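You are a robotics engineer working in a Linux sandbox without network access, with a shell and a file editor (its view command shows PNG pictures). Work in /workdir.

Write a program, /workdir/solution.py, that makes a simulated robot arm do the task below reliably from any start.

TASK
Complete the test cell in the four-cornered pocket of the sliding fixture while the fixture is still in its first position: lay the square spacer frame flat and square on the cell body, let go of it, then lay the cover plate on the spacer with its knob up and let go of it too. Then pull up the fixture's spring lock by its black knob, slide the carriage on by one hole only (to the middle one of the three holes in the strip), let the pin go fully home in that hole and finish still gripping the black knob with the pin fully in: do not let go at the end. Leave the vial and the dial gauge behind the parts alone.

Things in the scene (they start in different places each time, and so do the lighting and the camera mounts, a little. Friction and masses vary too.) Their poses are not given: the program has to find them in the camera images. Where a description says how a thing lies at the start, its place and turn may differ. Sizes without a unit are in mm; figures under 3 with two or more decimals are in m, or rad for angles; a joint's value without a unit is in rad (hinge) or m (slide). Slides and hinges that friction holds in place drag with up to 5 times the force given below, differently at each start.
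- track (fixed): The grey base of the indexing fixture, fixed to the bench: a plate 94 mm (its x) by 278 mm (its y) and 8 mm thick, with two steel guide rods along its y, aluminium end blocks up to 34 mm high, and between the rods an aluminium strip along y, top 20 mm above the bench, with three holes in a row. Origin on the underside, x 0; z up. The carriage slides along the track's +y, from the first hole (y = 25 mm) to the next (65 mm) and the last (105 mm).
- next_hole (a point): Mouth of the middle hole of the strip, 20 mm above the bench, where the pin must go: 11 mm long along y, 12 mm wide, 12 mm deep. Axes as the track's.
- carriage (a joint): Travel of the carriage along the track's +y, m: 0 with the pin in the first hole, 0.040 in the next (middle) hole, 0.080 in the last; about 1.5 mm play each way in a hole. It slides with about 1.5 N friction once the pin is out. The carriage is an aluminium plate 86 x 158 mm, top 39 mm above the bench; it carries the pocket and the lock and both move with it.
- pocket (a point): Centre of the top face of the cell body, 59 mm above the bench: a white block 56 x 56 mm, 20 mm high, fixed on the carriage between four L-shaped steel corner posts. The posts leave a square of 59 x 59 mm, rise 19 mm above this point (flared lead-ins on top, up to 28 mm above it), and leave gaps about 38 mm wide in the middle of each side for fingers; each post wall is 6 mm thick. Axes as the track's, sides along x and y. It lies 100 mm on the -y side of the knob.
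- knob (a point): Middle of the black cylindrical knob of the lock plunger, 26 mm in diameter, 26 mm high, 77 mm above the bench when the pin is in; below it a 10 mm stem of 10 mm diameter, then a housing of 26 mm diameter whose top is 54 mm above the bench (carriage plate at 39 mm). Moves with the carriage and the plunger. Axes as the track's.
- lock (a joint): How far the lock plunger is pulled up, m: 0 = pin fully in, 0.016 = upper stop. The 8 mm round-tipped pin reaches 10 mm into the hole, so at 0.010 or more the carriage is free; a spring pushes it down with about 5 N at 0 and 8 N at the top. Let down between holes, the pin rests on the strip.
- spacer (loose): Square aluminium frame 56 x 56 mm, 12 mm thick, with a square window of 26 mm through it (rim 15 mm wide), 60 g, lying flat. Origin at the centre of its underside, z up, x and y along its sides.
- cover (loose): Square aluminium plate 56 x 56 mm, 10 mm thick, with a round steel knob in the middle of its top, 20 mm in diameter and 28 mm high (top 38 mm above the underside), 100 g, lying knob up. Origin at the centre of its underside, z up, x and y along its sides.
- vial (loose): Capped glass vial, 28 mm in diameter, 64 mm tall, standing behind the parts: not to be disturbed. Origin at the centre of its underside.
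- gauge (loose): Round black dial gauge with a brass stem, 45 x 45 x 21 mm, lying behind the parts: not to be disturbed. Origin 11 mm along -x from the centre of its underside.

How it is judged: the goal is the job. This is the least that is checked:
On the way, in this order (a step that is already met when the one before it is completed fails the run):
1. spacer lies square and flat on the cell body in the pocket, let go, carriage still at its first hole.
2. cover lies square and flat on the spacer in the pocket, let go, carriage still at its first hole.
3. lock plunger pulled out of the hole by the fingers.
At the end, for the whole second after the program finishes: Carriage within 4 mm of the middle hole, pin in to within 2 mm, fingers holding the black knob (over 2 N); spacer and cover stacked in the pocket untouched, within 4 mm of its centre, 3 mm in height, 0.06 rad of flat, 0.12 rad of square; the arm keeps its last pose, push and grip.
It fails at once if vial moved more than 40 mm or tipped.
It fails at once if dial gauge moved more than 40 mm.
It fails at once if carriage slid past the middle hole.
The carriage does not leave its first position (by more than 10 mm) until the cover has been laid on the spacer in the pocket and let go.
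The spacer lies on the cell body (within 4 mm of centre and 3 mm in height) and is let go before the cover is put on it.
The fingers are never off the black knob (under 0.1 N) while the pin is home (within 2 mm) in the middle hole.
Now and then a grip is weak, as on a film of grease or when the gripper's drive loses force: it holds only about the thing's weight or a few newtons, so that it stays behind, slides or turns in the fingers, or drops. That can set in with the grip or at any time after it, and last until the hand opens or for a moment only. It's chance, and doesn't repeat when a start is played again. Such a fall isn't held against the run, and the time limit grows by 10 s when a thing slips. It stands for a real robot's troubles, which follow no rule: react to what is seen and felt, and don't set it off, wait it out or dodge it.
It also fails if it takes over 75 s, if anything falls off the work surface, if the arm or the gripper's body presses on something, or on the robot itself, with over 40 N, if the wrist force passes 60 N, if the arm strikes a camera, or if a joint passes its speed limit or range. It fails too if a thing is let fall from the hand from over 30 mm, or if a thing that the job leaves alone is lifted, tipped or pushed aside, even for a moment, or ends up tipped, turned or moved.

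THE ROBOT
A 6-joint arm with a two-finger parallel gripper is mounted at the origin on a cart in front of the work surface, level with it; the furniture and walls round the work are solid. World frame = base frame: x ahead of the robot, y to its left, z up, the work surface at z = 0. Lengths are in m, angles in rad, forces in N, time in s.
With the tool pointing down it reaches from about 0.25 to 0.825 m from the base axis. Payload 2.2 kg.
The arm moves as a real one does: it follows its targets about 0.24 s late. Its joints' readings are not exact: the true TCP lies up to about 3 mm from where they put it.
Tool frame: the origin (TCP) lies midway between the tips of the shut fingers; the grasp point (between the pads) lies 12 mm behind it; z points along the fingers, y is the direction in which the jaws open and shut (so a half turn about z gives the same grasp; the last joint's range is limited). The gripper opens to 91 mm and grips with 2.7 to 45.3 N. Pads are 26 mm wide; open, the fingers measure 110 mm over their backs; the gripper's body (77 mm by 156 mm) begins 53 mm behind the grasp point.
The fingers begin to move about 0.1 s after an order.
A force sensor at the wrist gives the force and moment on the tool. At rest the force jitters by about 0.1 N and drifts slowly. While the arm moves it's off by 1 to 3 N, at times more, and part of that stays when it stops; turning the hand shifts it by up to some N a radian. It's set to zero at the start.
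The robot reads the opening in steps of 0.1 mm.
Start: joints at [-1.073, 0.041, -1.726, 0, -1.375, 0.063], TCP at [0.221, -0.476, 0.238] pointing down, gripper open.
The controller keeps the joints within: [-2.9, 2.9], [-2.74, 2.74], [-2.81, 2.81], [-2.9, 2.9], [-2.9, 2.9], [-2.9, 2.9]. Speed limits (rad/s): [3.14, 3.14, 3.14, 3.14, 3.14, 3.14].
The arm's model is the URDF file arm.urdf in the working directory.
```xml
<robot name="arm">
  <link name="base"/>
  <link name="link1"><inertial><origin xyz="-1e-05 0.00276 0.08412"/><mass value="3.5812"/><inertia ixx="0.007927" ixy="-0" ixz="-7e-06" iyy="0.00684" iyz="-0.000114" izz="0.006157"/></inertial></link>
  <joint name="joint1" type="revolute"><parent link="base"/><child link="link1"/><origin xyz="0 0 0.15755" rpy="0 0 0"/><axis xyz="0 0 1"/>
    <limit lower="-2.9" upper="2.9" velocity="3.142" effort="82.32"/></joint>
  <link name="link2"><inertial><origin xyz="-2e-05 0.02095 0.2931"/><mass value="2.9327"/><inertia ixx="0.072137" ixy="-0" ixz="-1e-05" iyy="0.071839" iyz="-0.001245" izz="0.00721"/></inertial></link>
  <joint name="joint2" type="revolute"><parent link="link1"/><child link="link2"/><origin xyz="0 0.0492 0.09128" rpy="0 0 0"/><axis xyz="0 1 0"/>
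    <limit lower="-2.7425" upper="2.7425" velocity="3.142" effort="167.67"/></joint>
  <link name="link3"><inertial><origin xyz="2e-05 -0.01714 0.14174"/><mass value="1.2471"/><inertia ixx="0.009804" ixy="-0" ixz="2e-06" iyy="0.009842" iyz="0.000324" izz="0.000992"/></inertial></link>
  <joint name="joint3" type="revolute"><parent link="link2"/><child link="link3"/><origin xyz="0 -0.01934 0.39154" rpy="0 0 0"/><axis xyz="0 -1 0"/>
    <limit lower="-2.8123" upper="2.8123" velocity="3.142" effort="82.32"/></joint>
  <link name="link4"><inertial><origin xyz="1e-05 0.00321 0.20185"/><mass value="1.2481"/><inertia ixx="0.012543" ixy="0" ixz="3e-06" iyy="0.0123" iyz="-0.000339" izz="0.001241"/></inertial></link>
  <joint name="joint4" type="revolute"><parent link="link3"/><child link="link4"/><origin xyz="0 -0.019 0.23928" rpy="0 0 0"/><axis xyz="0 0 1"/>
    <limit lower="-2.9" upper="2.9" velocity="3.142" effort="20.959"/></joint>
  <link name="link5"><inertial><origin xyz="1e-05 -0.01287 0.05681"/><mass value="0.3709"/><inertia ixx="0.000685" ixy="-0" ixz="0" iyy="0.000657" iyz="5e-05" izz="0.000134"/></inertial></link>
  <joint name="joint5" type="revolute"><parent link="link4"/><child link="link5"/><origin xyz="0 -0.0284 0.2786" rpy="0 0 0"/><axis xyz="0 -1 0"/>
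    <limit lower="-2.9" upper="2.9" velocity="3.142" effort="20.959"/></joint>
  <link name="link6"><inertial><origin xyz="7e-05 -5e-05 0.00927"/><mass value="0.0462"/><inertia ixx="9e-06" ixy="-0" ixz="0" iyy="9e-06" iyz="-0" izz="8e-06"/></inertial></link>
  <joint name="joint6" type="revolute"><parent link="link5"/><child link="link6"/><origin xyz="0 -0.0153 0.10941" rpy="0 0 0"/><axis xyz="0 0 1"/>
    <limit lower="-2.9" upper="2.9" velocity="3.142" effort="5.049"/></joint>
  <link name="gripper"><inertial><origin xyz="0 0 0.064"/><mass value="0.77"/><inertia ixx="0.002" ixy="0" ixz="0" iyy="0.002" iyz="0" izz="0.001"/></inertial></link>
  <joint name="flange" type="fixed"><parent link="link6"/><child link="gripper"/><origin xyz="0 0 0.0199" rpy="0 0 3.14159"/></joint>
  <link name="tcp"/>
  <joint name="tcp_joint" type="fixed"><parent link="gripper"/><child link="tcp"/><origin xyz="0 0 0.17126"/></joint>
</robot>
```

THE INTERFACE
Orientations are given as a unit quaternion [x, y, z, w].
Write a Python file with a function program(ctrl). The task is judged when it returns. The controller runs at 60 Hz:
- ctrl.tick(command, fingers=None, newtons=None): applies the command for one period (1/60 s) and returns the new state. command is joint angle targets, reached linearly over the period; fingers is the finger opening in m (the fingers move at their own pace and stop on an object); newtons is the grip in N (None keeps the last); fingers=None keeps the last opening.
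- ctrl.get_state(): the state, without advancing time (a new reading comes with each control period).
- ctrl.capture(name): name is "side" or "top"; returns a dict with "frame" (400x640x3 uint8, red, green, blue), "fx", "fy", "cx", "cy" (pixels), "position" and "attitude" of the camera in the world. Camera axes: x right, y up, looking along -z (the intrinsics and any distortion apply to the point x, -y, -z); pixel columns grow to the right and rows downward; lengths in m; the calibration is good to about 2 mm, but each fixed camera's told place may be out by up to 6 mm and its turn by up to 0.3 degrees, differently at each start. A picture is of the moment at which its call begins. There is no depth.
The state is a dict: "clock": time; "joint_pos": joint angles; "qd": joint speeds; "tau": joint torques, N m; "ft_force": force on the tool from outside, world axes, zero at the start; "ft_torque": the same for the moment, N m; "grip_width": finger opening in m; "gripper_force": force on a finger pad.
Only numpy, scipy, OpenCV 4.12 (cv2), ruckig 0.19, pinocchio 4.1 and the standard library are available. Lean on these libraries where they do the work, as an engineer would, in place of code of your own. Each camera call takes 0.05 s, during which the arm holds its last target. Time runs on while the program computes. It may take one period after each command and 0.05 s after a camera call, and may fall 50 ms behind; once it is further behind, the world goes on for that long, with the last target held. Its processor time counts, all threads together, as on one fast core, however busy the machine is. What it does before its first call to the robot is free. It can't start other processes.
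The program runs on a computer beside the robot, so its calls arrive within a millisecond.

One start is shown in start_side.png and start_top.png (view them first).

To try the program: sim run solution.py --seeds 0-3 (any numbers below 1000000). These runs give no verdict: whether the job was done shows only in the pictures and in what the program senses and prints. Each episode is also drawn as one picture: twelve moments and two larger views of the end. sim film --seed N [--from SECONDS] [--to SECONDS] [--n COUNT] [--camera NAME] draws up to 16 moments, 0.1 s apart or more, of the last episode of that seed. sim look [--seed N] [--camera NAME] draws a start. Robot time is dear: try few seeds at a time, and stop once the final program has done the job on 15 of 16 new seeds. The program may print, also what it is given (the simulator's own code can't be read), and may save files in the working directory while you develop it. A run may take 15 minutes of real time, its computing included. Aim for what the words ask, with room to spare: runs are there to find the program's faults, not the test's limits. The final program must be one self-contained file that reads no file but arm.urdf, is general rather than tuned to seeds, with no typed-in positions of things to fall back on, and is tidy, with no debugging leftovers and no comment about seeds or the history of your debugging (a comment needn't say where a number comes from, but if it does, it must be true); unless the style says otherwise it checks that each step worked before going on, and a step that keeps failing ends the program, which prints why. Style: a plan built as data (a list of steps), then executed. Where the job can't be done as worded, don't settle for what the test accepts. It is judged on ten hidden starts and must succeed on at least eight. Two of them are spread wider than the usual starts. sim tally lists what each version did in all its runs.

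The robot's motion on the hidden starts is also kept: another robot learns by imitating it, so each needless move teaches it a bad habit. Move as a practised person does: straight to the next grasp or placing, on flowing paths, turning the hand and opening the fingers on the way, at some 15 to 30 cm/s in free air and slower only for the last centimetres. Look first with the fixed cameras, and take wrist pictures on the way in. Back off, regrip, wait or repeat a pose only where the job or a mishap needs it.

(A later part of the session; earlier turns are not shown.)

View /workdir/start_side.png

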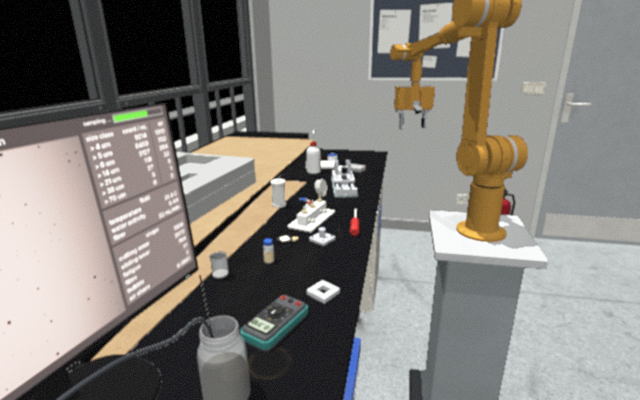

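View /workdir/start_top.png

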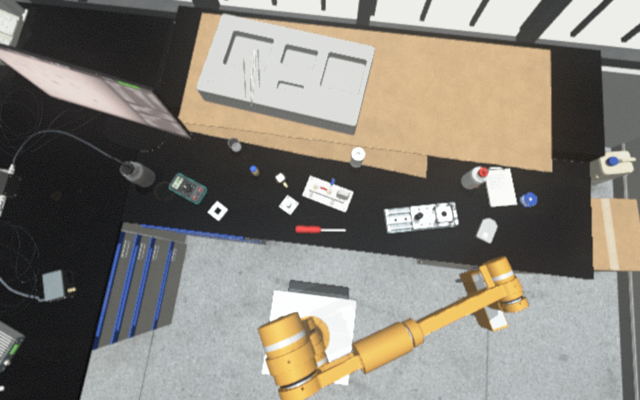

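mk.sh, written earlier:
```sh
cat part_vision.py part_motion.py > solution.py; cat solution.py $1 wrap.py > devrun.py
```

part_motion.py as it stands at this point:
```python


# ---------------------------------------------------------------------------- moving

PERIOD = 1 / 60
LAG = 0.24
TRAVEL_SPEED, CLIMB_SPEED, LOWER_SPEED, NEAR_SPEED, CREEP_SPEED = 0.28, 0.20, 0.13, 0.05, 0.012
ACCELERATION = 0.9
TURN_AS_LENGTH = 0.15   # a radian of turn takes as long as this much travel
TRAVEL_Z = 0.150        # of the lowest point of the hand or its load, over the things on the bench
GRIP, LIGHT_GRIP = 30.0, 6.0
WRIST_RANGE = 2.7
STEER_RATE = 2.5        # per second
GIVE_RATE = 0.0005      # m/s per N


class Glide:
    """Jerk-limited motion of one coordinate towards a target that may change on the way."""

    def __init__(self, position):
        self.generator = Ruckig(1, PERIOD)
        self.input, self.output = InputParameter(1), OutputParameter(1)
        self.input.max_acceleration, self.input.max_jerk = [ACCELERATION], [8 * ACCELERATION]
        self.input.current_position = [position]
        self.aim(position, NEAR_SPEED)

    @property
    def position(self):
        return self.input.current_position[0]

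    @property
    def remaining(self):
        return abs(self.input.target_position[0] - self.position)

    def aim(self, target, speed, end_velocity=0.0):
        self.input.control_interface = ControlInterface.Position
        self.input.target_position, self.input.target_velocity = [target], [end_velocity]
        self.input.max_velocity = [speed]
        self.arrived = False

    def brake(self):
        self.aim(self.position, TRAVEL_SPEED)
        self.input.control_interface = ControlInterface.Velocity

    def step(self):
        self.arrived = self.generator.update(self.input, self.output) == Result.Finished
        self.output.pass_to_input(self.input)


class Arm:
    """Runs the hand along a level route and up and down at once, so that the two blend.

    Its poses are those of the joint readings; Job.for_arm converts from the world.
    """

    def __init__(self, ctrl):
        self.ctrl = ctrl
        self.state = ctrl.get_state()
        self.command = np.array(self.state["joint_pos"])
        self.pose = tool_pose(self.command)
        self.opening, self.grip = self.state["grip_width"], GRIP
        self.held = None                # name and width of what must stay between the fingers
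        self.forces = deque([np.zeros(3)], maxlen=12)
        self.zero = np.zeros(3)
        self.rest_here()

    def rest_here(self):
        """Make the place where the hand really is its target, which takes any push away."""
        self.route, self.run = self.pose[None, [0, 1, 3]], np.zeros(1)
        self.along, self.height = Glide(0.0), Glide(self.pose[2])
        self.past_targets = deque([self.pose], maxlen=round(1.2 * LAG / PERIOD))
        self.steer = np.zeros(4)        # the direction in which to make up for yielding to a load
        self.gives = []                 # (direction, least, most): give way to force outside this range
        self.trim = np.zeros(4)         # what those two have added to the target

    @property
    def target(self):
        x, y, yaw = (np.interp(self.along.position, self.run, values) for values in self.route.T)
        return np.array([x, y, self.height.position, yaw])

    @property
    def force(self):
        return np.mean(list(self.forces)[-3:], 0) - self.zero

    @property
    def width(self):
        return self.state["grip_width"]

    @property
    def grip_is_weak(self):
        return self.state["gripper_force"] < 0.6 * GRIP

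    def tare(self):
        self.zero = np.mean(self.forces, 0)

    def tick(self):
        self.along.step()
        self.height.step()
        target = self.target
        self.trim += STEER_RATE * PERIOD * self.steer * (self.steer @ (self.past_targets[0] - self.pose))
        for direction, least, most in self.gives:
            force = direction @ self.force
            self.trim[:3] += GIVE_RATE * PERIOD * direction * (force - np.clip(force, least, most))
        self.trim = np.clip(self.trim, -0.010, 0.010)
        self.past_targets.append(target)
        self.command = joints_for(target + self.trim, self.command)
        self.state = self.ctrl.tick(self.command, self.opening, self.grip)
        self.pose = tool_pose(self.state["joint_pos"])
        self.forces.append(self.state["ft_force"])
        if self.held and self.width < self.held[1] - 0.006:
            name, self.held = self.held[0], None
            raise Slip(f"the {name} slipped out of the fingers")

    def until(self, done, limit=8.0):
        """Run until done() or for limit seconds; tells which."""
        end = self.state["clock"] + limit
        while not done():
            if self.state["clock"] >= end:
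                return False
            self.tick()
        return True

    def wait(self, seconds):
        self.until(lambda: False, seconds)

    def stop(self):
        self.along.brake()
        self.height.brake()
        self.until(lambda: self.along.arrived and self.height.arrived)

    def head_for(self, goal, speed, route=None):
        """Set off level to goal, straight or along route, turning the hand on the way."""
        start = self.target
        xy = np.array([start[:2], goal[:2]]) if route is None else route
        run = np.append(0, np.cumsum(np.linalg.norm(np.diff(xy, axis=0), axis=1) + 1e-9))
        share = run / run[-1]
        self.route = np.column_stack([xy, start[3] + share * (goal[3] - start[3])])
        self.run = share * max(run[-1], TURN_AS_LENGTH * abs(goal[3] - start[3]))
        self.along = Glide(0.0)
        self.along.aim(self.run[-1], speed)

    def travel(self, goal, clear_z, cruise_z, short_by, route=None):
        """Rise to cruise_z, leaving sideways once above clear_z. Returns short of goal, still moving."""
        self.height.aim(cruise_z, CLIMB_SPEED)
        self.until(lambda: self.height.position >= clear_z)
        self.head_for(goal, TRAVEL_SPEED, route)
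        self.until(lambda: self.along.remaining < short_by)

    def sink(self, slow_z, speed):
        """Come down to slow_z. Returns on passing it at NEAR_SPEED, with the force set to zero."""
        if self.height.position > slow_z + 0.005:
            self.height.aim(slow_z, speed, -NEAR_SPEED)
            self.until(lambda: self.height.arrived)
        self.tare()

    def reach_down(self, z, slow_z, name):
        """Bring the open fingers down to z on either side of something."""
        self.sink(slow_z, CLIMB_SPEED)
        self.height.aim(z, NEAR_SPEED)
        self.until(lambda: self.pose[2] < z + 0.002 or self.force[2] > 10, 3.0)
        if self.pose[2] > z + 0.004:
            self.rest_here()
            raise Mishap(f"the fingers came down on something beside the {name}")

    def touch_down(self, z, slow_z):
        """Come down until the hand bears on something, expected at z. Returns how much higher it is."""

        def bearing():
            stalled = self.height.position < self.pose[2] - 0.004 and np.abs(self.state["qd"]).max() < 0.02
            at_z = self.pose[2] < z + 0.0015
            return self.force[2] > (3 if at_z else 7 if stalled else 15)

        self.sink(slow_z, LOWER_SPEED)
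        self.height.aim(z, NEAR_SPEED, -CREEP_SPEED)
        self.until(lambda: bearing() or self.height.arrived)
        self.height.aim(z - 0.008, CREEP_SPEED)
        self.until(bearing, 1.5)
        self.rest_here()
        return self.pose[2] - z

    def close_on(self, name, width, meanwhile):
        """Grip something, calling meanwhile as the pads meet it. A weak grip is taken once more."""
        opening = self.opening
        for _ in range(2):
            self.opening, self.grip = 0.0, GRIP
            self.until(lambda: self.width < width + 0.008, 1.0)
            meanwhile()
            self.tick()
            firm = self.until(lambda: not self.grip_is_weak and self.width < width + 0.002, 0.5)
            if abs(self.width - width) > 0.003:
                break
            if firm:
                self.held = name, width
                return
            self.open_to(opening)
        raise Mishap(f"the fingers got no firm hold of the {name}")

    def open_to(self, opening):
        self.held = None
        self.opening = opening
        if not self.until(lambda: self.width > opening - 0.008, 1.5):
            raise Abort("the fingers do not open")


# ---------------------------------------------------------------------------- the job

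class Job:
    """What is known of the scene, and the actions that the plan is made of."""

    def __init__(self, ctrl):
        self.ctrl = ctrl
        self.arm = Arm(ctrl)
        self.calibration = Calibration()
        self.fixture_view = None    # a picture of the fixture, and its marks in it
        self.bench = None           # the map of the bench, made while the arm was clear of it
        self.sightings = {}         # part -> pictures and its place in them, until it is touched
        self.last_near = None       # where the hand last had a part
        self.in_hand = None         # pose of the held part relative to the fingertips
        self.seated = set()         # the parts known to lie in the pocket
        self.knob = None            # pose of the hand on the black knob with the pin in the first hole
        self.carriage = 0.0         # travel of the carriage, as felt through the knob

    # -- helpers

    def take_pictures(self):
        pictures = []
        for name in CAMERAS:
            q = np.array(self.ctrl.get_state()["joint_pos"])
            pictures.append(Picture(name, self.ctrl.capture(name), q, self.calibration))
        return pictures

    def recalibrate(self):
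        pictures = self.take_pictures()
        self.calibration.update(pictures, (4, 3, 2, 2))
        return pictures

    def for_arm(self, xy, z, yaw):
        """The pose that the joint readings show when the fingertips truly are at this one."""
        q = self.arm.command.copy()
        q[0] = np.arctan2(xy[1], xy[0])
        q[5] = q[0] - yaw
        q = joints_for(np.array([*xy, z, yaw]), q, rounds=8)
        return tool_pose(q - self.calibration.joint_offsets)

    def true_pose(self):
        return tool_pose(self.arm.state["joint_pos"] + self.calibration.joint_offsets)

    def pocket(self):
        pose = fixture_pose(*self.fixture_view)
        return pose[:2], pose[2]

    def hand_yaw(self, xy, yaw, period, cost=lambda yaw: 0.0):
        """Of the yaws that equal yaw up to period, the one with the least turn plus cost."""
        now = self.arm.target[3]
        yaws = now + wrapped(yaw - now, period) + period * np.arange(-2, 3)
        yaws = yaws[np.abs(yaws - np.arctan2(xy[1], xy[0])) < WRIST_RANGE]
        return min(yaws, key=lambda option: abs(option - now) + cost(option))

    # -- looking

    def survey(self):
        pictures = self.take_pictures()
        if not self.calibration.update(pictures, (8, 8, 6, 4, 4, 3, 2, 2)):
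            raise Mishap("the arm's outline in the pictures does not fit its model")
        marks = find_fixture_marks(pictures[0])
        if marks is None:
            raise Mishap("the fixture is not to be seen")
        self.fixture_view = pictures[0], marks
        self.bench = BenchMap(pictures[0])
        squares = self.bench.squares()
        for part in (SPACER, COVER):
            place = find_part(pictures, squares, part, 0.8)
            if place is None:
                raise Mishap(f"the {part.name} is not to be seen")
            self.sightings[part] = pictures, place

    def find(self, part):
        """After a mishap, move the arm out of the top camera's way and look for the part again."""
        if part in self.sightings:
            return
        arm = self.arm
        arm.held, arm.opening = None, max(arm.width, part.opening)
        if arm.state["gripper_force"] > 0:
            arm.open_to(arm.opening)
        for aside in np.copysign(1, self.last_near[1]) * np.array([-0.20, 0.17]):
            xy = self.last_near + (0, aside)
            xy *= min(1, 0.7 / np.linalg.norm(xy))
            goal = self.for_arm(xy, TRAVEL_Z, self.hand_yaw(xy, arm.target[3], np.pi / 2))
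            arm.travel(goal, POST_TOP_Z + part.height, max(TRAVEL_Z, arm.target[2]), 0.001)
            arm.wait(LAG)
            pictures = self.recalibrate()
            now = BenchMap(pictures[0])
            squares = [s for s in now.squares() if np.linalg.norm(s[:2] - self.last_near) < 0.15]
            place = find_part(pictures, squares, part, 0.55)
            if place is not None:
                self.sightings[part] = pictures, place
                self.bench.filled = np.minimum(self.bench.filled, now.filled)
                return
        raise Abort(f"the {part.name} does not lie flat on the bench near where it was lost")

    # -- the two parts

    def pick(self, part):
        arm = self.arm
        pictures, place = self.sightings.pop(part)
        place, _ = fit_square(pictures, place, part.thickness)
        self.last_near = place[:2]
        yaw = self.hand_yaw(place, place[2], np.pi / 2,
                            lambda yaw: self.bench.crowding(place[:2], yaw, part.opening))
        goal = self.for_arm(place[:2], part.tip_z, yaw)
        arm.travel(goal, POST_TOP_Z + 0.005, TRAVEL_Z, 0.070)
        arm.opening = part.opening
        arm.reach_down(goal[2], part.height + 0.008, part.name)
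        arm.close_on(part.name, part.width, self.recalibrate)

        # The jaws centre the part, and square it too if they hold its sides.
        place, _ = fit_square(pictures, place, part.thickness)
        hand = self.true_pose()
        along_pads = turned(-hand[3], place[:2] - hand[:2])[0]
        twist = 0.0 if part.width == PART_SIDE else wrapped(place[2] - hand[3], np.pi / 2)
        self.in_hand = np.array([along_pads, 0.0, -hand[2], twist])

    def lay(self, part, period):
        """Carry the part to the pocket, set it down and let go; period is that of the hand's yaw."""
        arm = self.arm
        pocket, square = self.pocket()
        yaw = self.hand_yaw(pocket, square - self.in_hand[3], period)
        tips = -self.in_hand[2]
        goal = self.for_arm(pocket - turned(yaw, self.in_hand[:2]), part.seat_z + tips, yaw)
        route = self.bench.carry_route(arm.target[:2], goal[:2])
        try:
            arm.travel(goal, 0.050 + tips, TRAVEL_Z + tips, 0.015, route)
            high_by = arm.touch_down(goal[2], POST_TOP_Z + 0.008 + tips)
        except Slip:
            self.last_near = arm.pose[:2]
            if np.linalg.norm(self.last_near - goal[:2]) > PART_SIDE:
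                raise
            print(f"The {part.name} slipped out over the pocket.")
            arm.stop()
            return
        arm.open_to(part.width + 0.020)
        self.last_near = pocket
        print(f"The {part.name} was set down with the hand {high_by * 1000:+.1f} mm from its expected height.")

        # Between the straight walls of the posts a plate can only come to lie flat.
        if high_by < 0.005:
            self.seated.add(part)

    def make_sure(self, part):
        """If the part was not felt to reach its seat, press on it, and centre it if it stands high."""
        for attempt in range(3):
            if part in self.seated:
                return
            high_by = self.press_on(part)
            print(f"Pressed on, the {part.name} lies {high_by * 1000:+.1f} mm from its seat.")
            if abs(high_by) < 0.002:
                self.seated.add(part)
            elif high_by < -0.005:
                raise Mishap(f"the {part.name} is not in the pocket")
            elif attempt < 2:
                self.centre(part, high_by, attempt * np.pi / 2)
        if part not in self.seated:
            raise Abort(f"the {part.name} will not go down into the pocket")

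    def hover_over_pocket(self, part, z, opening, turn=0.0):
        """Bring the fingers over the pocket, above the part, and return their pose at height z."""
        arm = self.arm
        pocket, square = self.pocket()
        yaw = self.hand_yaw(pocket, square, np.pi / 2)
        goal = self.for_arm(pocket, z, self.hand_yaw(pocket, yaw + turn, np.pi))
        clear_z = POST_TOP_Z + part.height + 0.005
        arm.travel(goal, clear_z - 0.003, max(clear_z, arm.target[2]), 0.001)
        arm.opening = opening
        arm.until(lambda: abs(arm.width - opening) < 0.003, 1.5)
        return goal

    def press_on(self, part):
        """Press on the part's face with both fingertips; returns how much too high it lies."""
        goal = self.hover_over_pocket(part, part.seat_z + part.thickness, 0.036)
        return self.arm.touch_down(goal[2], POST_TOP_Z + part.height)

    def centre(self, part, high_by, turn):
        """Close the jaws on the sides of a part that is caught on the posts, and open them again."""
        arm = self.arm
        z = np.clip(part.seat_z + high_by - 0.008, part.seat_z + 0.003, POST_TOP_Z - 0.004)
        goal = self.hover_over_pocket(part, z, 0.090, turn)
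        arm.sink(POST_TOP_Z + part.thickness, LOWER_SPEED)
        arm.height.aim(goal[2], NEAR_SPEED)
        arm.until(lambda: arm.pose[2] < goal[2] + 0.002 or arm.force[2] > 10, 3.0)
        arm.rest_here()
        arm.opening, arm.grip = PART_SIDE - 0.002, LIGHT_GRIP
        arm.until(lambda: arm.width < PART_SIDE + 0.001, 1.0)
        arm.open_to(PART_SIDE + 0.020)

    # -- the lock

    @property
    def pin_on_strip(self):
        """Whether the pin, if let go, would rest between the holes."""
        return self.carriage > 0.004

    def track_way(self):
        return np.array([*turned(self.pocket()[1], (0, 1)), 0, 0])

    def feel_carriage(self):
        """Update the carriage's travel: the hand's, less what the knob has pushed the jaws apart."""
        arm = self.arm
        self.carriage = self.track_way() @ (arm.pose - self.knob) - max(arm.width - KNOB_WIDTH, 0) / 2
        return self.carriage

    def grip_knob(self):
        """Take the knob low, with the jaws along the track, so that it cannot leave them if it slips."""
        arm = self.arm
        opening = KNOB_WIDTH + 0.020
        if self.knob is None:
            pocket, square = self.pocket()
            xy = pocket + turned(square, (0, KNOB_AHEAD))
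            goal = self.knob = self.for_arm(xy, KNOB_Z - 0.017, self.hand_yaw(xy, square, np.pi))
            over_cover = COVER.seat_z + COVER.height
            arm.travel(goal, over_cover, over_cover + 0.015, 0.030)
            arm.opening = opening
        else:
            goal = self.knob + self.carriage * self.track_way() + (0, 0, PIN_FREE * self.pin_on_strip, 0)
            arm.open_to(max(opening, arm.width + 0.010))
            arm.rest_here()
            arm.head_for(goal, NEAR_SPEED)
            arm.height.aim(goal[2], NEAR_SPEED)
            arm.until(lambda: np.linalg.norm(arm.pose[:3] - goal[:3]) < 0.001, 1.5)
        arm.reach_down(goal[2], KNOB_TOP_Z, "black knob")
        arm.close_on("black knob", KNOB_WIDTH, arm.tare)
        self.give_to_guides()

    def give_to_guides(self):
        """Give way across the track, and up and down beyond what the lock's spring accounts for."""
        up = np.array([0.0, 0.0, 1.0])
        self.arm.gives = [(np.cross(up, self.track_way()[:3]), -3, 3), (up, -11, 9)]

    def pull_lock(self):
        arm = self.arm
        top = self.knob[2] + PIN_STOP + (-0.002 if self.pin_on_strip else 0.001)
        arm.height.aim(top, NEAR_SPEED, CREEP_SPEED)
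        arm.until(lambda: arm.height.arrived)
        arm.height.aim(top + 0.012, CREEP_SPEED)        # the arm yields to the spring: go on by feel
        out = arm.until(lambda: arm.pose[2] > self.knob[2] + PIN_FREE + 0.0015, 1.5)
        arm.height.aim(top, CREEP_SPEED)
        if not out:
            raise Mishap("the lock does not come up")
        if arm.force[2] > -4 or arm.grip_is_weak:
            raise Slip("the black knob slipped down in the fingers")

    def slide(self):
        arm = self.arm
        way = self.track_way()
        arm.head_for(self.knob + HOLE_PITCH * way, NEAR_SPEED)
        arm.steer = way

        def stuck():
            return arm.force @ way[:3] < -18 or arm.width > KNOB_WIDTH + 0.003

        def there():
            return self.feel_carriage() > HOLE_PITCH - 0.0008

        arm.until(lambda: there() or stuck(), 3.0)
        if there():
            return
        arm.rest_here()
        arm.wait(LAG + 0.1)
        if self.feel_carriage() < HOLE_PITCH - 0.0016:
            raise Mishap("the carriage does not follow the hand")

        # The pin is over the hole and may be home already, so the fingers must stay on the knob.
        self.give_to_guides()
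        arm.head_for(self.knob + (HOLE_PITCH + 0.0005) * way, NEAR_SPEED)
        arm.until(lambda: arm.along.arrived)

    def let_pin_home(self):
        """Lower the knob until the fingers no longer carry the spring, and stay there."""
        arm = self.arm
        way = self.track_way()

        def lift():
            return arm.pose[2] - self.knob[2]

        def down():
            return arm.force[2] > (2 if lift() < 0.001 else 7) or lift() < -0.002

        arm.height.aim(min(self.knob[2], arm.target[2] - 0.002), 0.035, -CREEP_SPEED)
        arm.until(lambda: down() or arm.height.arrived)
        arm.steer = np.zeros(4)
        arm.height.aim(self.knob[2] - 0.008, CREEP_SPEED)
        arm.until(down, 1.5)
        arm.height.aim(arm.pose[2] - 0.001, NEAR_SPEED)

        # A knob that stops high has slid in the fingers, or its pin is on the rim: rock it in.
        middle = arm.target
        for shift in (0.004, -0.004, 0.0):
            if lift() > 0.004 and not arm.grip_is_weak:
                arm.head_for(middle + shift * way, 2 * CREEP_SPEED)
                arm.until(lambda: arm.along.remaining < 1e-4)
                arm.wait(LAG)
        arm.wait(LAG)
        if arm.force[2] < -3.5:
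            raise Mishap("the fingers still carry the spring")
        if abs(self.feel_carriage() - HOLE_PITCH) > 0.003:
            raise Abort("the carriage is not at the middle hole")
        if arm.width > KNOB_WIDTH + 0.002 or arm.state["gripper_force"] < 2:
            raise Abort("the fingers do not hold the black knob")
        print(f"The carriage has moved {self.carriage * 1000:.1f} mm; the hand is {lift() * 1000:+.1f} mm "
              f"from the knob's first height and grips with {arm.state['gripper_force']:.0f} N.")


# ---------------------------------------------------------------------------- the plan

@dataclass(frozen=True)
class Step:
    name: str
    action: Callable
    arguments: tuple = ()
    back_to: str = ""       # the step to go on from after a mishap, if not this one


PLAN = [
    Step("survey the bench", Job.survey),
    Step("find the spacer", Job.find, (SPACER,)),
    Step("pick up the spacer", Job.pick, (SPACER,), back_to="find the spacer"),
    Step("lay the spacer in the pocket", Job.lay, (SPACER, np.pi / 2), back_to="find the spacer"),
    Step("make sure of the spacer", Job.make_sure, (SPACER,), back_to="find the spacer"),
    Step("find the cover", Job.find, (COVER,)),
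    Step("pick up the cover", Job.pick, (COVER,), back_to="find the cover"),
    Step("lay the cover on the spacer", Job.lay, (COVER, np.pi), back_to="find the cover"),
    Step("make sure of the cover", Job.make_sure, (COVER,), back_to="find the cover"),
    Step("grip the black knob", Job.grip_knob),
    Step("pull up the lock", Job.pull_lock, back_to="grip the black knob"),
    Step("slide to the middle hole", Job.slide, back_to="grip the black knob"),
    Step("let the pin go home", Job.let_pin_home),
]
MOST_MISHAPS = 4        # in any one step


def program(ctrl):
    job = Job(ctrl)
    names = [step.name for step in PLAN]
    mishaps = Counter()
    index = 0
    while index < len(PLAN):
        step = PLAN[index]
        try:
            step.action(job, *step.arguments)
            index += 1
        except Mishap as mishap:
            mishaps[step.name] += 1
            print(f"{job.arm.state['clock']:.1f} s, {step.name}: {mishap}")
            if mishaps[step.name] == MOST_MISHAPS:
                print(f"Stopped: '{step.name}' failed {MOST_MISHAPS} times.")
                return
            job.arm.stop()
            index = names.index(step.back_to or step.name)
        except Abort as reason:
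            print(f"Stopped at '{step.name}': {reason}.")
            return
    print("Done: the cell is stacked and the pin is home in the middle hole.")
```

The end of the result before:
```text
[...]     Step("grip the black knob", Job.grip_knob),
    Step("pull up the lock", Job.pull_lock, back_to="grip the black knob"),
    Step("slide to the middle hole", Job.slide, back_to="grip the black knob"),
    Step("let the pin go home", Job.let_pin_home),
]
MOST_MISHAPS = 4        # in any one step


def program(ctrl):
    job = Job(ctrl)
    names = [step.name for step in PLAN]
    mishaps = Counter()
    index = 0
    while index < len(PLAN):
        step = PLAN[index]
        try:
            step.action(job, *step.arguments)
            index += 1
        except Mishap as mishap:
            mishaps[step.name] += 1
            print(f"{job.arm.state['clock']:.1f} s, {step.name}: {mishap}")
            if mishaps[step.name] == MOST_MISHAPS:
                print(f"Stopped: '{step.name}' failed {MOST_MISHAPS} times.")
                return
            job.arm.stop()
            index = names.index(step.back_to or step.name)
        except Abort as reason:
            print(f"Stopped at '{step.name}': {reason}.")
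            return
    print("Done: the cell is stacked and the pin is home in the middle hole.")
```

```bash
cd /workdir; python3 plot.py 246657 22.8 30.5 9
```

```text
22.80 [ 550.3 -300.1   59.1  -90.9] [ 550.3 -300.3   59.6  -90.9] [ 2.8  2.   0.1] [  8.9 -11.7   1.9] 37.5 0.0
22.95 [ 550.3 -300.1   59.2  -90.9] [ 550.4 -300.4   59.4  -90.9] [ 0.8  2.4  2.2] [21.8 15.5 -1.5] 25.2 30.0
23.10 [ 550.3 -300.1   64.1  -90.9] [ 550.4 -300.4   59.4  -90.9] [ 1.6  2.3  1.4] [ 18.7   9.1   3.1] 25.8 2.7
23.25 [ 550.3 -300.1   71.6  -90.9] [ 550.3 -300.4   59.4  -90.9] [ 3.3  1.6  0.8] [  1.8 -17.7   2.4] 25.8 2.7
23.40 [ 550.3 -300.1   76.2  -90.9] [ 548.1 -299.4   62.3  -91. ] [ 5.4 -2.4 -3.4] [-45.3 -49.5   2.4] 25.8 2.7
23.55 [ 550.3 -300.1   78.   -90.9] [ 546.5 -298.7   68.2  -91.1] [ 1.9 -3.6 -5.1] [-73.2  -3.1  -0.7] 25.8 2.7
23.70 [ 550.3 -300.    79.4  -90.9] [ 546.6 -298.8   72.8  -91.1] [-0.8 -1.9 -6.5] [-47.5  67.4  -0.5] 25.2 29.9
23.85 [ 550.8 -294.    77.8  -90.9] [ 546.6 -298.8   75.2  -91.8] [-1.8 -0.2 -6.5] [-29.5  79.6   2.9] 25.2 29.9
24.00 [ 551.2 -287.    76.2  -90.9] [ 547.  -297.2   76.7  -94.1] [-9.3 -1.2 -5.7] [-38.3 211.1   6.8] 25.2 29.9
24.15 [ 551.  -279.5   76.1  -90.9] [ 547.4 -292.8   77.8  -95.7] [-10.6  -1.6  -3.5] [-48.1 228.8  12.9] 25.2 30.0
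24.30 [ 551.2 -271.5   76.1  -90.9] [ 548.  -285.3   77.9  -94.8] [-6.4 -1.  -4.6] [-43.5 162.8  11.5] 25.2 30.0
24.45 [ 551.5 -263.5   76.1  -90.9] [ 548.7 -277.5   77.9  -94.4] [-6.1 -1.  -5.4] [-43.8 139.8   9.5] 25.2 30.0
24.60 [ 551.4 -259.9   76.1  -90.9] [ 549.4 -269.6   78.   -93.9] [-4.7 -1.3 -5.8] [-39.  121.    9.3] 25.2 29.9
24.75 [ 551.2 -259.5   76.1  -90.9] [ 549.9 -263.8   78.   -92.9] [-2.6 -0.3 -6.5] [-23.2  99.9   6. ] 25.2 29.9
24.90 [ 551.1 -258.7   76.1  -90.9] [ 550.1 -261.6   78.   -92.8] [-3.  -0.7 -7.1] [-23.6  89.2   4.4] 25.2 29.9
25.05 [ 551.  -258.2   76.1  -90.9] [ 550.2 -260.5   78.   -92.8] [-2.2 -0.7 -7.2] [-25.8  82.4   4.8] 25.2 29.9
25.20 [ 550.9 -258.1   72.2  -90.9] [ 550.2 -259.9   78.   -92.8] [-2.3 -0.6 -6.2] [-27.2  81.3   5.6] 25.2 29.9
25.35 [ 550.7 -258.2   66.9  -90.9] [ 550.3 -259.7   77.1  -92.9] [-3.3 -0.8 -6.3] [-21.9  96.    5.6] 25.2 29.9
25.50 [ 550.5 -258.3   61.7  -90.9] [ 550.3 -259.7   75.3  -92.9] [-4.3 -0.2 -5.5] [ -7.6 117.    3.5] 25.2 30.0
25.65 [ 550.2 -258.3   58.6  -90.9] [ 550.3 -259.7   71.   -92.9] [-4.5  0.1 -4.7] [ -3.9 117.4   5.4] 25.2 30.0
25.80 [ 549.9 -258.3   56.8  -90.9] [ 550.4 -259.7   68.   -92.8] [-5.9  2.4  6.5] [  37.5  149.     6.6] 25.2 30.0
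25.95 [ 549.4 -258.1   55.2  -90.9] [ 550.5 -259.7   67.9  -92.8] [-10.1   4.6  11. ] [  74.6  218.7    5.6] 25.2 30.0
26.10 [ 548.9 -254.8   60.3  -90.9] [ 550.6 -259.7   67.8  -92.7] [-12.5   4.6  20.4] [  73.9  263.2    3.9] 25.2 30.1
26.25 [ 548.  -254.1   67.7  -90.9] [ 550.5 -259.3   67.9  -93.9] [-8.1 -0.7 12.1] [-14.  189.    6.2] 25.2 30.0
26.40 [ 547.7 -254.1   68.3  -90.9] [ 550.2 -258.8   68.3  -94.8] [  4.2  -8.2 -10.2] [-160.9  -21.3    7.4] 25.2 29.9
26.55 [ 547.5 -256.3   68.3  -90.9] [ 550.3 -258.8   69.9  -95.1] [ 1.8 -7.3 -9.6] [-139.6   16.8    7.7] 25.2 29.9
26.70 [ 547.2 -259.9   68.3  -90.9] [ 550.3 -258.8   70.3  -95.1] [ 1.5 -7.2 -8.8] [-133.8   23.4    7.5] 25.2 29.9
26.85 [ 547.  -262.    68.3  -90.9] [ 550.3 -258.9   70.3  -92.6] [ 4.2 -3.6 -8.2] [-69.4 -21.7   3.2] 25.2 29.9
27.00 [ 547.1 -262.    68.3  -90.9] [ 550.1 -259.    70.4  -89.3] [ 6.4 -0.6 -5.2] [-16.  -63.5  -1.9] 25.2 30.0
27.15 [ 547.3 -261.4   68.3  -90.9] [ 550.1 -259.1   70.4  -87.9] [ 9.1  1.8 -5. ] [  24.8 -116.6   -0.9] 25.2 30.0
27.30 [ 547.8 -258.2   68.3  -90.9] [ 550.1 -259.1   70.4  -87.8] [ 9.2  2.  -4.7] [  25.6 -116.9   -2. ] 25.2 30.0
27.45 [ 548.1 -258.1   68.3  -90.9] [ 550.1 -259.1   70.4  -88. ] [ 9.3  1.9 -4.5] [  25.3 -117.    -2.4] 25.2 30.0
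27.60 [ 548.3 -258.1   68.3  -90.9] [ 550.1 -259.1   70.4  -89.6] [ 9.3  2.2 -4.6] [  26.7 -116.7    2.3] 25.2 30.0
27.75 [ 548.6 -258.2   68.3  -90.9] [ 550.1 -259.1   70.4  -90.2] [ 9.4  2.  -4.7] [  25.2 -118.2    5.1] 25.2 30.0
27.90 [ 548.9 -258.2   67.9  -90.9] [ 550.1 -259.1   70.4  -90.4] [ 9.4  2.1 -4.7] [  26.6 -117.9    6.1] 25.2 30.0
28.05 [ 549.1 -258.2   63.1  -90.9] [ 550.1 -259.1   70.4  -90.5] [ 9.   0.7 -5.1] [   2.2 -109.1    5.7] 25.2 30.0
28.20 [ 549.4 -258.2   60.   -90.9] [ 550.  -259.1   69.4  -90.6] [11.3 -0.7 -3.2] [ -21.4 -156.6    5.4] 25.2 30.0
28.35 [ 549.6 -258.2   58.2  -90.9] [ 550.1 -259.1   67.9  -90.6] [  6.7   2.4  11.1] [ 25.8 -84.6   2.4] 25.2 30.0
28.50 [ 549.9 -255.6   61.4  -90.9] [ 550.3 -259.2   67.8  -91. ] [  0.6   3.4  18.4] [ 48.   21.5   4.8] 25.2 30.1
28.65 [ 550.  -254.3   68.7  -90.9] [ 550.4 -259.    67.8  -92.8] [-1.9 -1.9 17.7] [-56.9  63.6   5.9] 25.2 30.1
28.80 [ 550.  -254.3   69.6  -90.9] [ 550.3 -258.9   68.   -94.5] [ 2.3 -6.4 -0.6] [-132.1    1.9   11.4] 25.2 30.0
28.95 [ 549.8 -255.7   69.6  -90.9] [ 550.2 -258.8   68.1  -95.2] [ 6.8 -8.8 -8.9] [-173.   -71.2   12.7] 25.2 29.9
29.10 [ 549.7 -259.3   69.6  -90.9] [ 550.1 -258.8   68.2  -95.2] [ 8.6 -9.  -6.9] [-179.  -107.8   13.7] 25.2 29.9
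29.25 [ 549.7 -262.2   69.6  -90.9] [ 550.1 -258.8   68.7  -93.6] [ 7.4 -6.6 -7.6] [-141.3  -84.1   10. ] 25.2 29.9
29.40 [ 549.9 -262.3   69.6  -90.9] [ 550.1 -259.    69.5  -90.4] [ 7.3 -0.3 -7.7] [-19.3 -93.7   2.1] 25.2 29.9
29.55 [ 550.  -262.2   69.6  -90.9] [ 550.1 -259.1   70.2  -88.8] [ 6.4  2.2 -7. ] [ 25.2 -72.6  -2.3] 25.2 29.9
29.70 [ 550.3 -258.9   69.6  -90.9] [ 550.1 -259.4   70.6  -88.5] [ 4.7  4.2 -5. ] [ 61.5 -41.9  -3.3] 25.2 30.0
29.85 [ 550.4 -258.3   69.6  -90.9] [ 550.1 -259.4   70.3  -88.5] [ 5.4  3.8 -5. ] [ 51.9 -55.2  -2.5] 25.2 30.0
30.00 [ 550.4 -258.3   69.6  -90.9] [ 550.1 -259.4   70.3  -91.1] [ 5.6  3.8 -5. ] [ 54.7 -58.3   7.3] 25.2 30.0
30.15 [ 550.4 -258.3   69.6  -90.9] [ 550.1 -259.4   70.3  -92.3] [ 5.5  3.6 -5. ] [ 54.1 -59.4  10.6] 25.2 30.0
30.30 [ 550.4 -258.3   69.6  -90.9] [ 550.1 -259.3   70.3  -92.8] [ 5.2  2.4 -5.6] [ 36.2 -49.1  11.4] 25.2 30.0
30.45 [ 550.4 -258.3   65.6  -90.9] [ 550.1 -259.3   70.3  -92.5] [ 4.   1.8 -5.4] [ 23.8 -30.7   8.6] 25.2 30.0
```

```bash
cd /workdir; python3 - <<'E'
s=open('part_motion.py').read()
def rep(a,b):
    global s
    assert s.count(a)==1,a
    s=s.replace(a,b)
rep('''        self.give_to_guides()

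    def give_to_guides(self):
        """Give way across the track, and up and down beyond what the lock's spring accounts for."""
        up = np.array([0.0, 0.0, 1.0])
        self.arm.gives = [(np.cross(up, self.track_way()[:3]), -3, 3), (up, -11, 9)]
''','''        self.give_to_guides(least_upward=-11)

    def give_to_guides(self, least_upward):
        """Give way to force across the track, and sink while the upward force is below least_upward."""
        up = np.array([0.0, 0.0, 1.0])
        self.arm.gives = [(np.cross(up, self.track_way()[:3]), -3, 3), (up, least_upward, np.inf)]
''')
rep('''        self.give_to_guides()
        arm.head_for''','''        self.give_to_guides(least_upward=-11)
        arm.head_for''')
rep('''        arm.height.aim(arm.pose[2] - 0.001, NEAR_SPEED)
''','''        arm.height.aim(max(arm.pose[2], self.knob[2]) - 0.003 - arm.trim[2], NEAR_SPEED)
        self.give_to_guides(least_upward=3)
''')
rep('''        arm.wait(LAG)
        if arm.force[2] < -3.5:
''','''        arm.wait(LAG)
        if not arm.until(lambda: arm.force[2] > 1 or lift() < -0.002, 1.5):
''')
rep('''"""Lower the knob until the fingers no longer carry the spring, and stay there."""''','''"""Lower the knob until the pin bottoms, and keep a light push on it."""''')
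open('part_motion.py','w').write(s)
E
cat > faults.txt <<'E'
{246657:[('knob',0.6,'dt>0.05')],
 269871:[('knob',99,'dt>2.5')]}
E
sh mk.sh inject.py; sim run devrun.py --seeds 16-17 | grep -v drawn; python3 plot.py 246657 25.3 30 12;python3 plot.py 269871 26 30 12
```

```text
seed 16: ran (29.1 s, 0.1 s of it while the program computed)
  peaks (forces smoothed over 0.04 s; joint_speed as a share of its limit): {'wrist_N': 25.6, 'joint_speed': 0.28}
  printed:
    faults [('knob', 0.6, 'dt>0.05')]
    The spacer was set down with the hand +0.1 mm from its expected height.
    The cover was set down with the hand +0.1 mm from its expected height.
    INJECT knob 0.6 22.97 [ 550.34 -300.38   59.45  -90.88]
    The carriage has moved 40.3 mm; the hand is +8.8 mm from the knob's first height and grips with 30 N.
    Done: the cell is stacked and the pin is home in the middle hole.
    log 246657
seed 17: ran (34.77 s, 0.12 s of it while the program computed)
  peaks (forces smoothed over 0.04 s; joint_speed as a share of its limit): {'wrist_N': 14.34, 'joint_speed': 0.3}
  printed:
    faults [('knob', 99, 'dt>2.5')]
    5.3 s, lay the spacer in the pocket: the spacer slipped out of the fingers
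    The spacer was set down with the hand +0.0 mm from its expected height.
    The cover was set down with the hand -0.0 mm from its expected height.
    INJECT knob 99 32.43 [ 486.   -207.9    72.1   -80.47]
    The carriage has moved 40.1 mm; the hand is -1.4 mm from the knob's first height and grips with 3 N.
    Done: the cell is stacked and the pin is home in the middle hole.
    log 269871
2 run
25.30 [ 550.9 -258.2   69.3  -90.8] [ 550.2 -259.7   77.5  -92.7] [-2.7 -0.5 -6.2] [-24.3  85.1   5.5] 25.2 29.9
25.50 [ 550.6 -258.3   62.3  -90.8] [ 550.3 -259.7   75.5  -92.8] [-4.1 -0.2 -5.4] [ -8.5 113.6   4.2] 25.2 30.0
25.70 [ 550.3 -258.4   58.3  -90.8] [ 550.3 -259.7   69.8  -92.8] [-3.8 -0.1 -4.5] [ -2.4 111.7   6.1] 25.2 30.0
25.90 [ 549.8 -258.3   55.9  -90.8] [ 550.5 -259.7   68.   -92.7] [-8.4  3.6  7.9] [  56.3  191.2    4.4] 25.2 30.0
26.10 [ 549.1 -254.6   61.1  -90.8] [ 550.6 -259.6   67.8  -92.5] [-12.3   3.9  19.9] [  60.8  260.1    3.2] 25.2 30.1
26.30 [ 548.1 -254.1   65.   -90.8] [ 550.4 -258.9   68.   -94.3] [-4.4 -4.8  4.2] [-96.8 126.    5.8] 25.2 30.0
26.50 [ 547.9 -255.5   64.5  -90.8] [ 550.3 -258.8   68.1  -95.1] [ 3.8 -8.6 -8.1] [-162.   -20.4    8.6] 25.2 29.9
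26.70 [ 547.4 -260.3   63.3  -90.8] [ 550.3 -258.8   68.1  -95.1] [ 4.2 -8.9 -8.5] [-164.7  -29.7    9.4] 25.2 29.9
26.90 [ 547.3 -262.1   62.3  -90.8] [ 550.1 -258.9   68.2  -91.1] [ 4.5 -2.1 -3.8] [-46.6 -35.1   2. ] 25.2 30.0
27.10 [ 547.3 -262.    61.8  -90.8] [ 550.2 -259.2   68.   -88.1] [ 3.5  4.1  7.6] [ 61.2 -18.2  -4.5] 25.2 30.0
27.30 [ 547.6 -258.2   61.8  -90.8] [ 550.2 -259.6   67.9  -88.1] [  2.    4.7  12.2] [73.   3.7 -3. ] 25.2 30.0
27.50 [ 547.6 -258.1   61.8  -90.8] [ 550.2 -259.6   67.9  -89. ] [  1.4   4.8  12.5] [ 72.8  17.5   0.5] 25.2 30.0
27.70 [ 547.6 -258.1   61.8  -90.8] [ 550.2 -259.6   67.9  -90. ] [  1.    4.7  12.5] [ 73.5  20.3   3.6] 25.2 30.0
26.00 [ 475.2 -347.3  143.8  -76.8] [ 469.2 -334.4  163.9  -67.4] [-1.2 -1.8  0.3] [ -2.3 -11.3  -4.9] 19.3 30.0
26.20 [ 475.2 -347.3  118.6  -76.8] [ 474.2 -343.7  146.9  -73.8] [-0.5 -1.4 -1. ] [ 4.  -4.3 -3.1] 19.3 30.0
26.40 [ 475.2 -347.3  106.4  -76.8] [ 477.8 -348.2  127.   -76.1] [-1.7 -2.2 -1. ] [ 4.4 -4.6 -3.6] 19.3 30.0
26.60 [ 475.2 -347.3   96.4  -76.8] [ 475.9 -347.7  109.8  -76.8] [-1.3 -0.4  0.6] [ 5.  -5.4 -4.6] 19.3 30.0
26.80 [ 475.2 -347.3   86.9  -76.8] [ 475.5 -347.6   98.5  -76.9] [-0.7 -0.7 -0.6] [ 3.6 -3.9 -1.7] 19.3 30.0
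27.00 [ 475.2 -347.3   84.   -76.8] [ 475.1 -347.4   89.1  -76.8] [-1.3 -1.4 -0. ] [ 4.7 -7.1 -4.2] 19.3 30.0
27.20 [ 475.2 -347.5   85.5  -76.8] [ 475.3 -347.5   85.5  -76.9] [-2.9 -0.2  7.7] [29.1 22.  -3.5] 19.3 30.0
27.40 [ 475.2 -347.5   85.5  -76.8] [ 475.6 -347.7   84.9  -76.9] [-1.7 -1.5  0.2] [ 5.  -6.2 -3.7] 27.9 0.0
27.60 [ 475.2 -347.5   89.5  -76.8] [ 475.6 -347.7   84.9  -76.4] [-1.5 -1.2  0.4] [ 5.5 -6.6 -3.5] 39.8 0.0
27.80 [ 475.2 -347.5  114.2  -76.8] [ 473.2 -346.1   85.9  -76.4] [-1.4 -1.8  0.8] [ 4.3 -8.5 -3.5] 40.0 0.0
28.00 [ 476.3 -333.8  124.   -77. ] [ 472.5 -346.   106.1  -76.9] [ 0.2 -1.4 -0.1] [ 4.8 -7.  -4.2] 40.0 0.0
28.20 [ 479.6 -289.8  124.   -77.6] [ 478.4 -337.1  124.7  -81.9] [-0.7 -2.  -1.2] [ -0.2 -10.3  -4.1] 40.0 0.0
28.40 [ 482.3 -253.6  121.2  -78.1] [ 480.6 -296.8  126.1  -79. ] [-3.9 -0.9 -1.2] [ 6.9 -5.2 -1.9] 41.3 0.0
28.60 [ 482.8 -247.8   99.4  -78.1] [ 482.9 -262.2  121.9  -76.5] [-2.2  0.8  0.5] [ 9.6 -6.9 -4.2] 45.9 0.0
28.80 [ 482.8 -247.8   86.6  -78.1] [ 483.4 -250.9  106.   -77.4] [-1.5 -2.1  0.3] [ 4.8 -6.1 -3.5] 46.1 0.0
29.00 [ 482.8 -247.8   76.6  -78.1] [ 482.8 -248.8   90.1  -78.6] [-1.1 -0.8  1.2] [ 4.4 -5.7 -2.9] 46.1 0.0
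29.20 [ 482.8 -247.8   66.6  -78.1] [ 482.8 -248.1   78.5  -78.6] [-0.7 -0.2  0.8] [ 4.6 -6.4 -3.4] 46.1 0.0
29.40 [ 482.8 -247.8   59.3  -78.1] [ 482.8 -247.9   68.2  -78.3] [-1.9 -1.9  0.8] [ 3.7 -6.7 -4.4] 46.1 0.0
29.60 [ 482.8 -247.8   59.3  -78.1] [ 482.6 -247.7   61.1  -78.2] [-1.5 -1.5 -0.1] [ 5.3 -4.1 -3.3] 46.1 0.0
29.80 [ 482.8 -247.8   59.3  -78.1] [ 482.9 -247.8   59.7  -78.1] [-1.3 -1.5  0.5] [ 5.7 -5.4 -3.2] 39.2 0.0
30.00 [ 482.8 -247.8   59.6  -78.1] [ 482.9 -247.9   59.5  -78.3] [-3.3 -5.4  0.8] [-69.1  23.9  -3.7] 25.2 30.0
```

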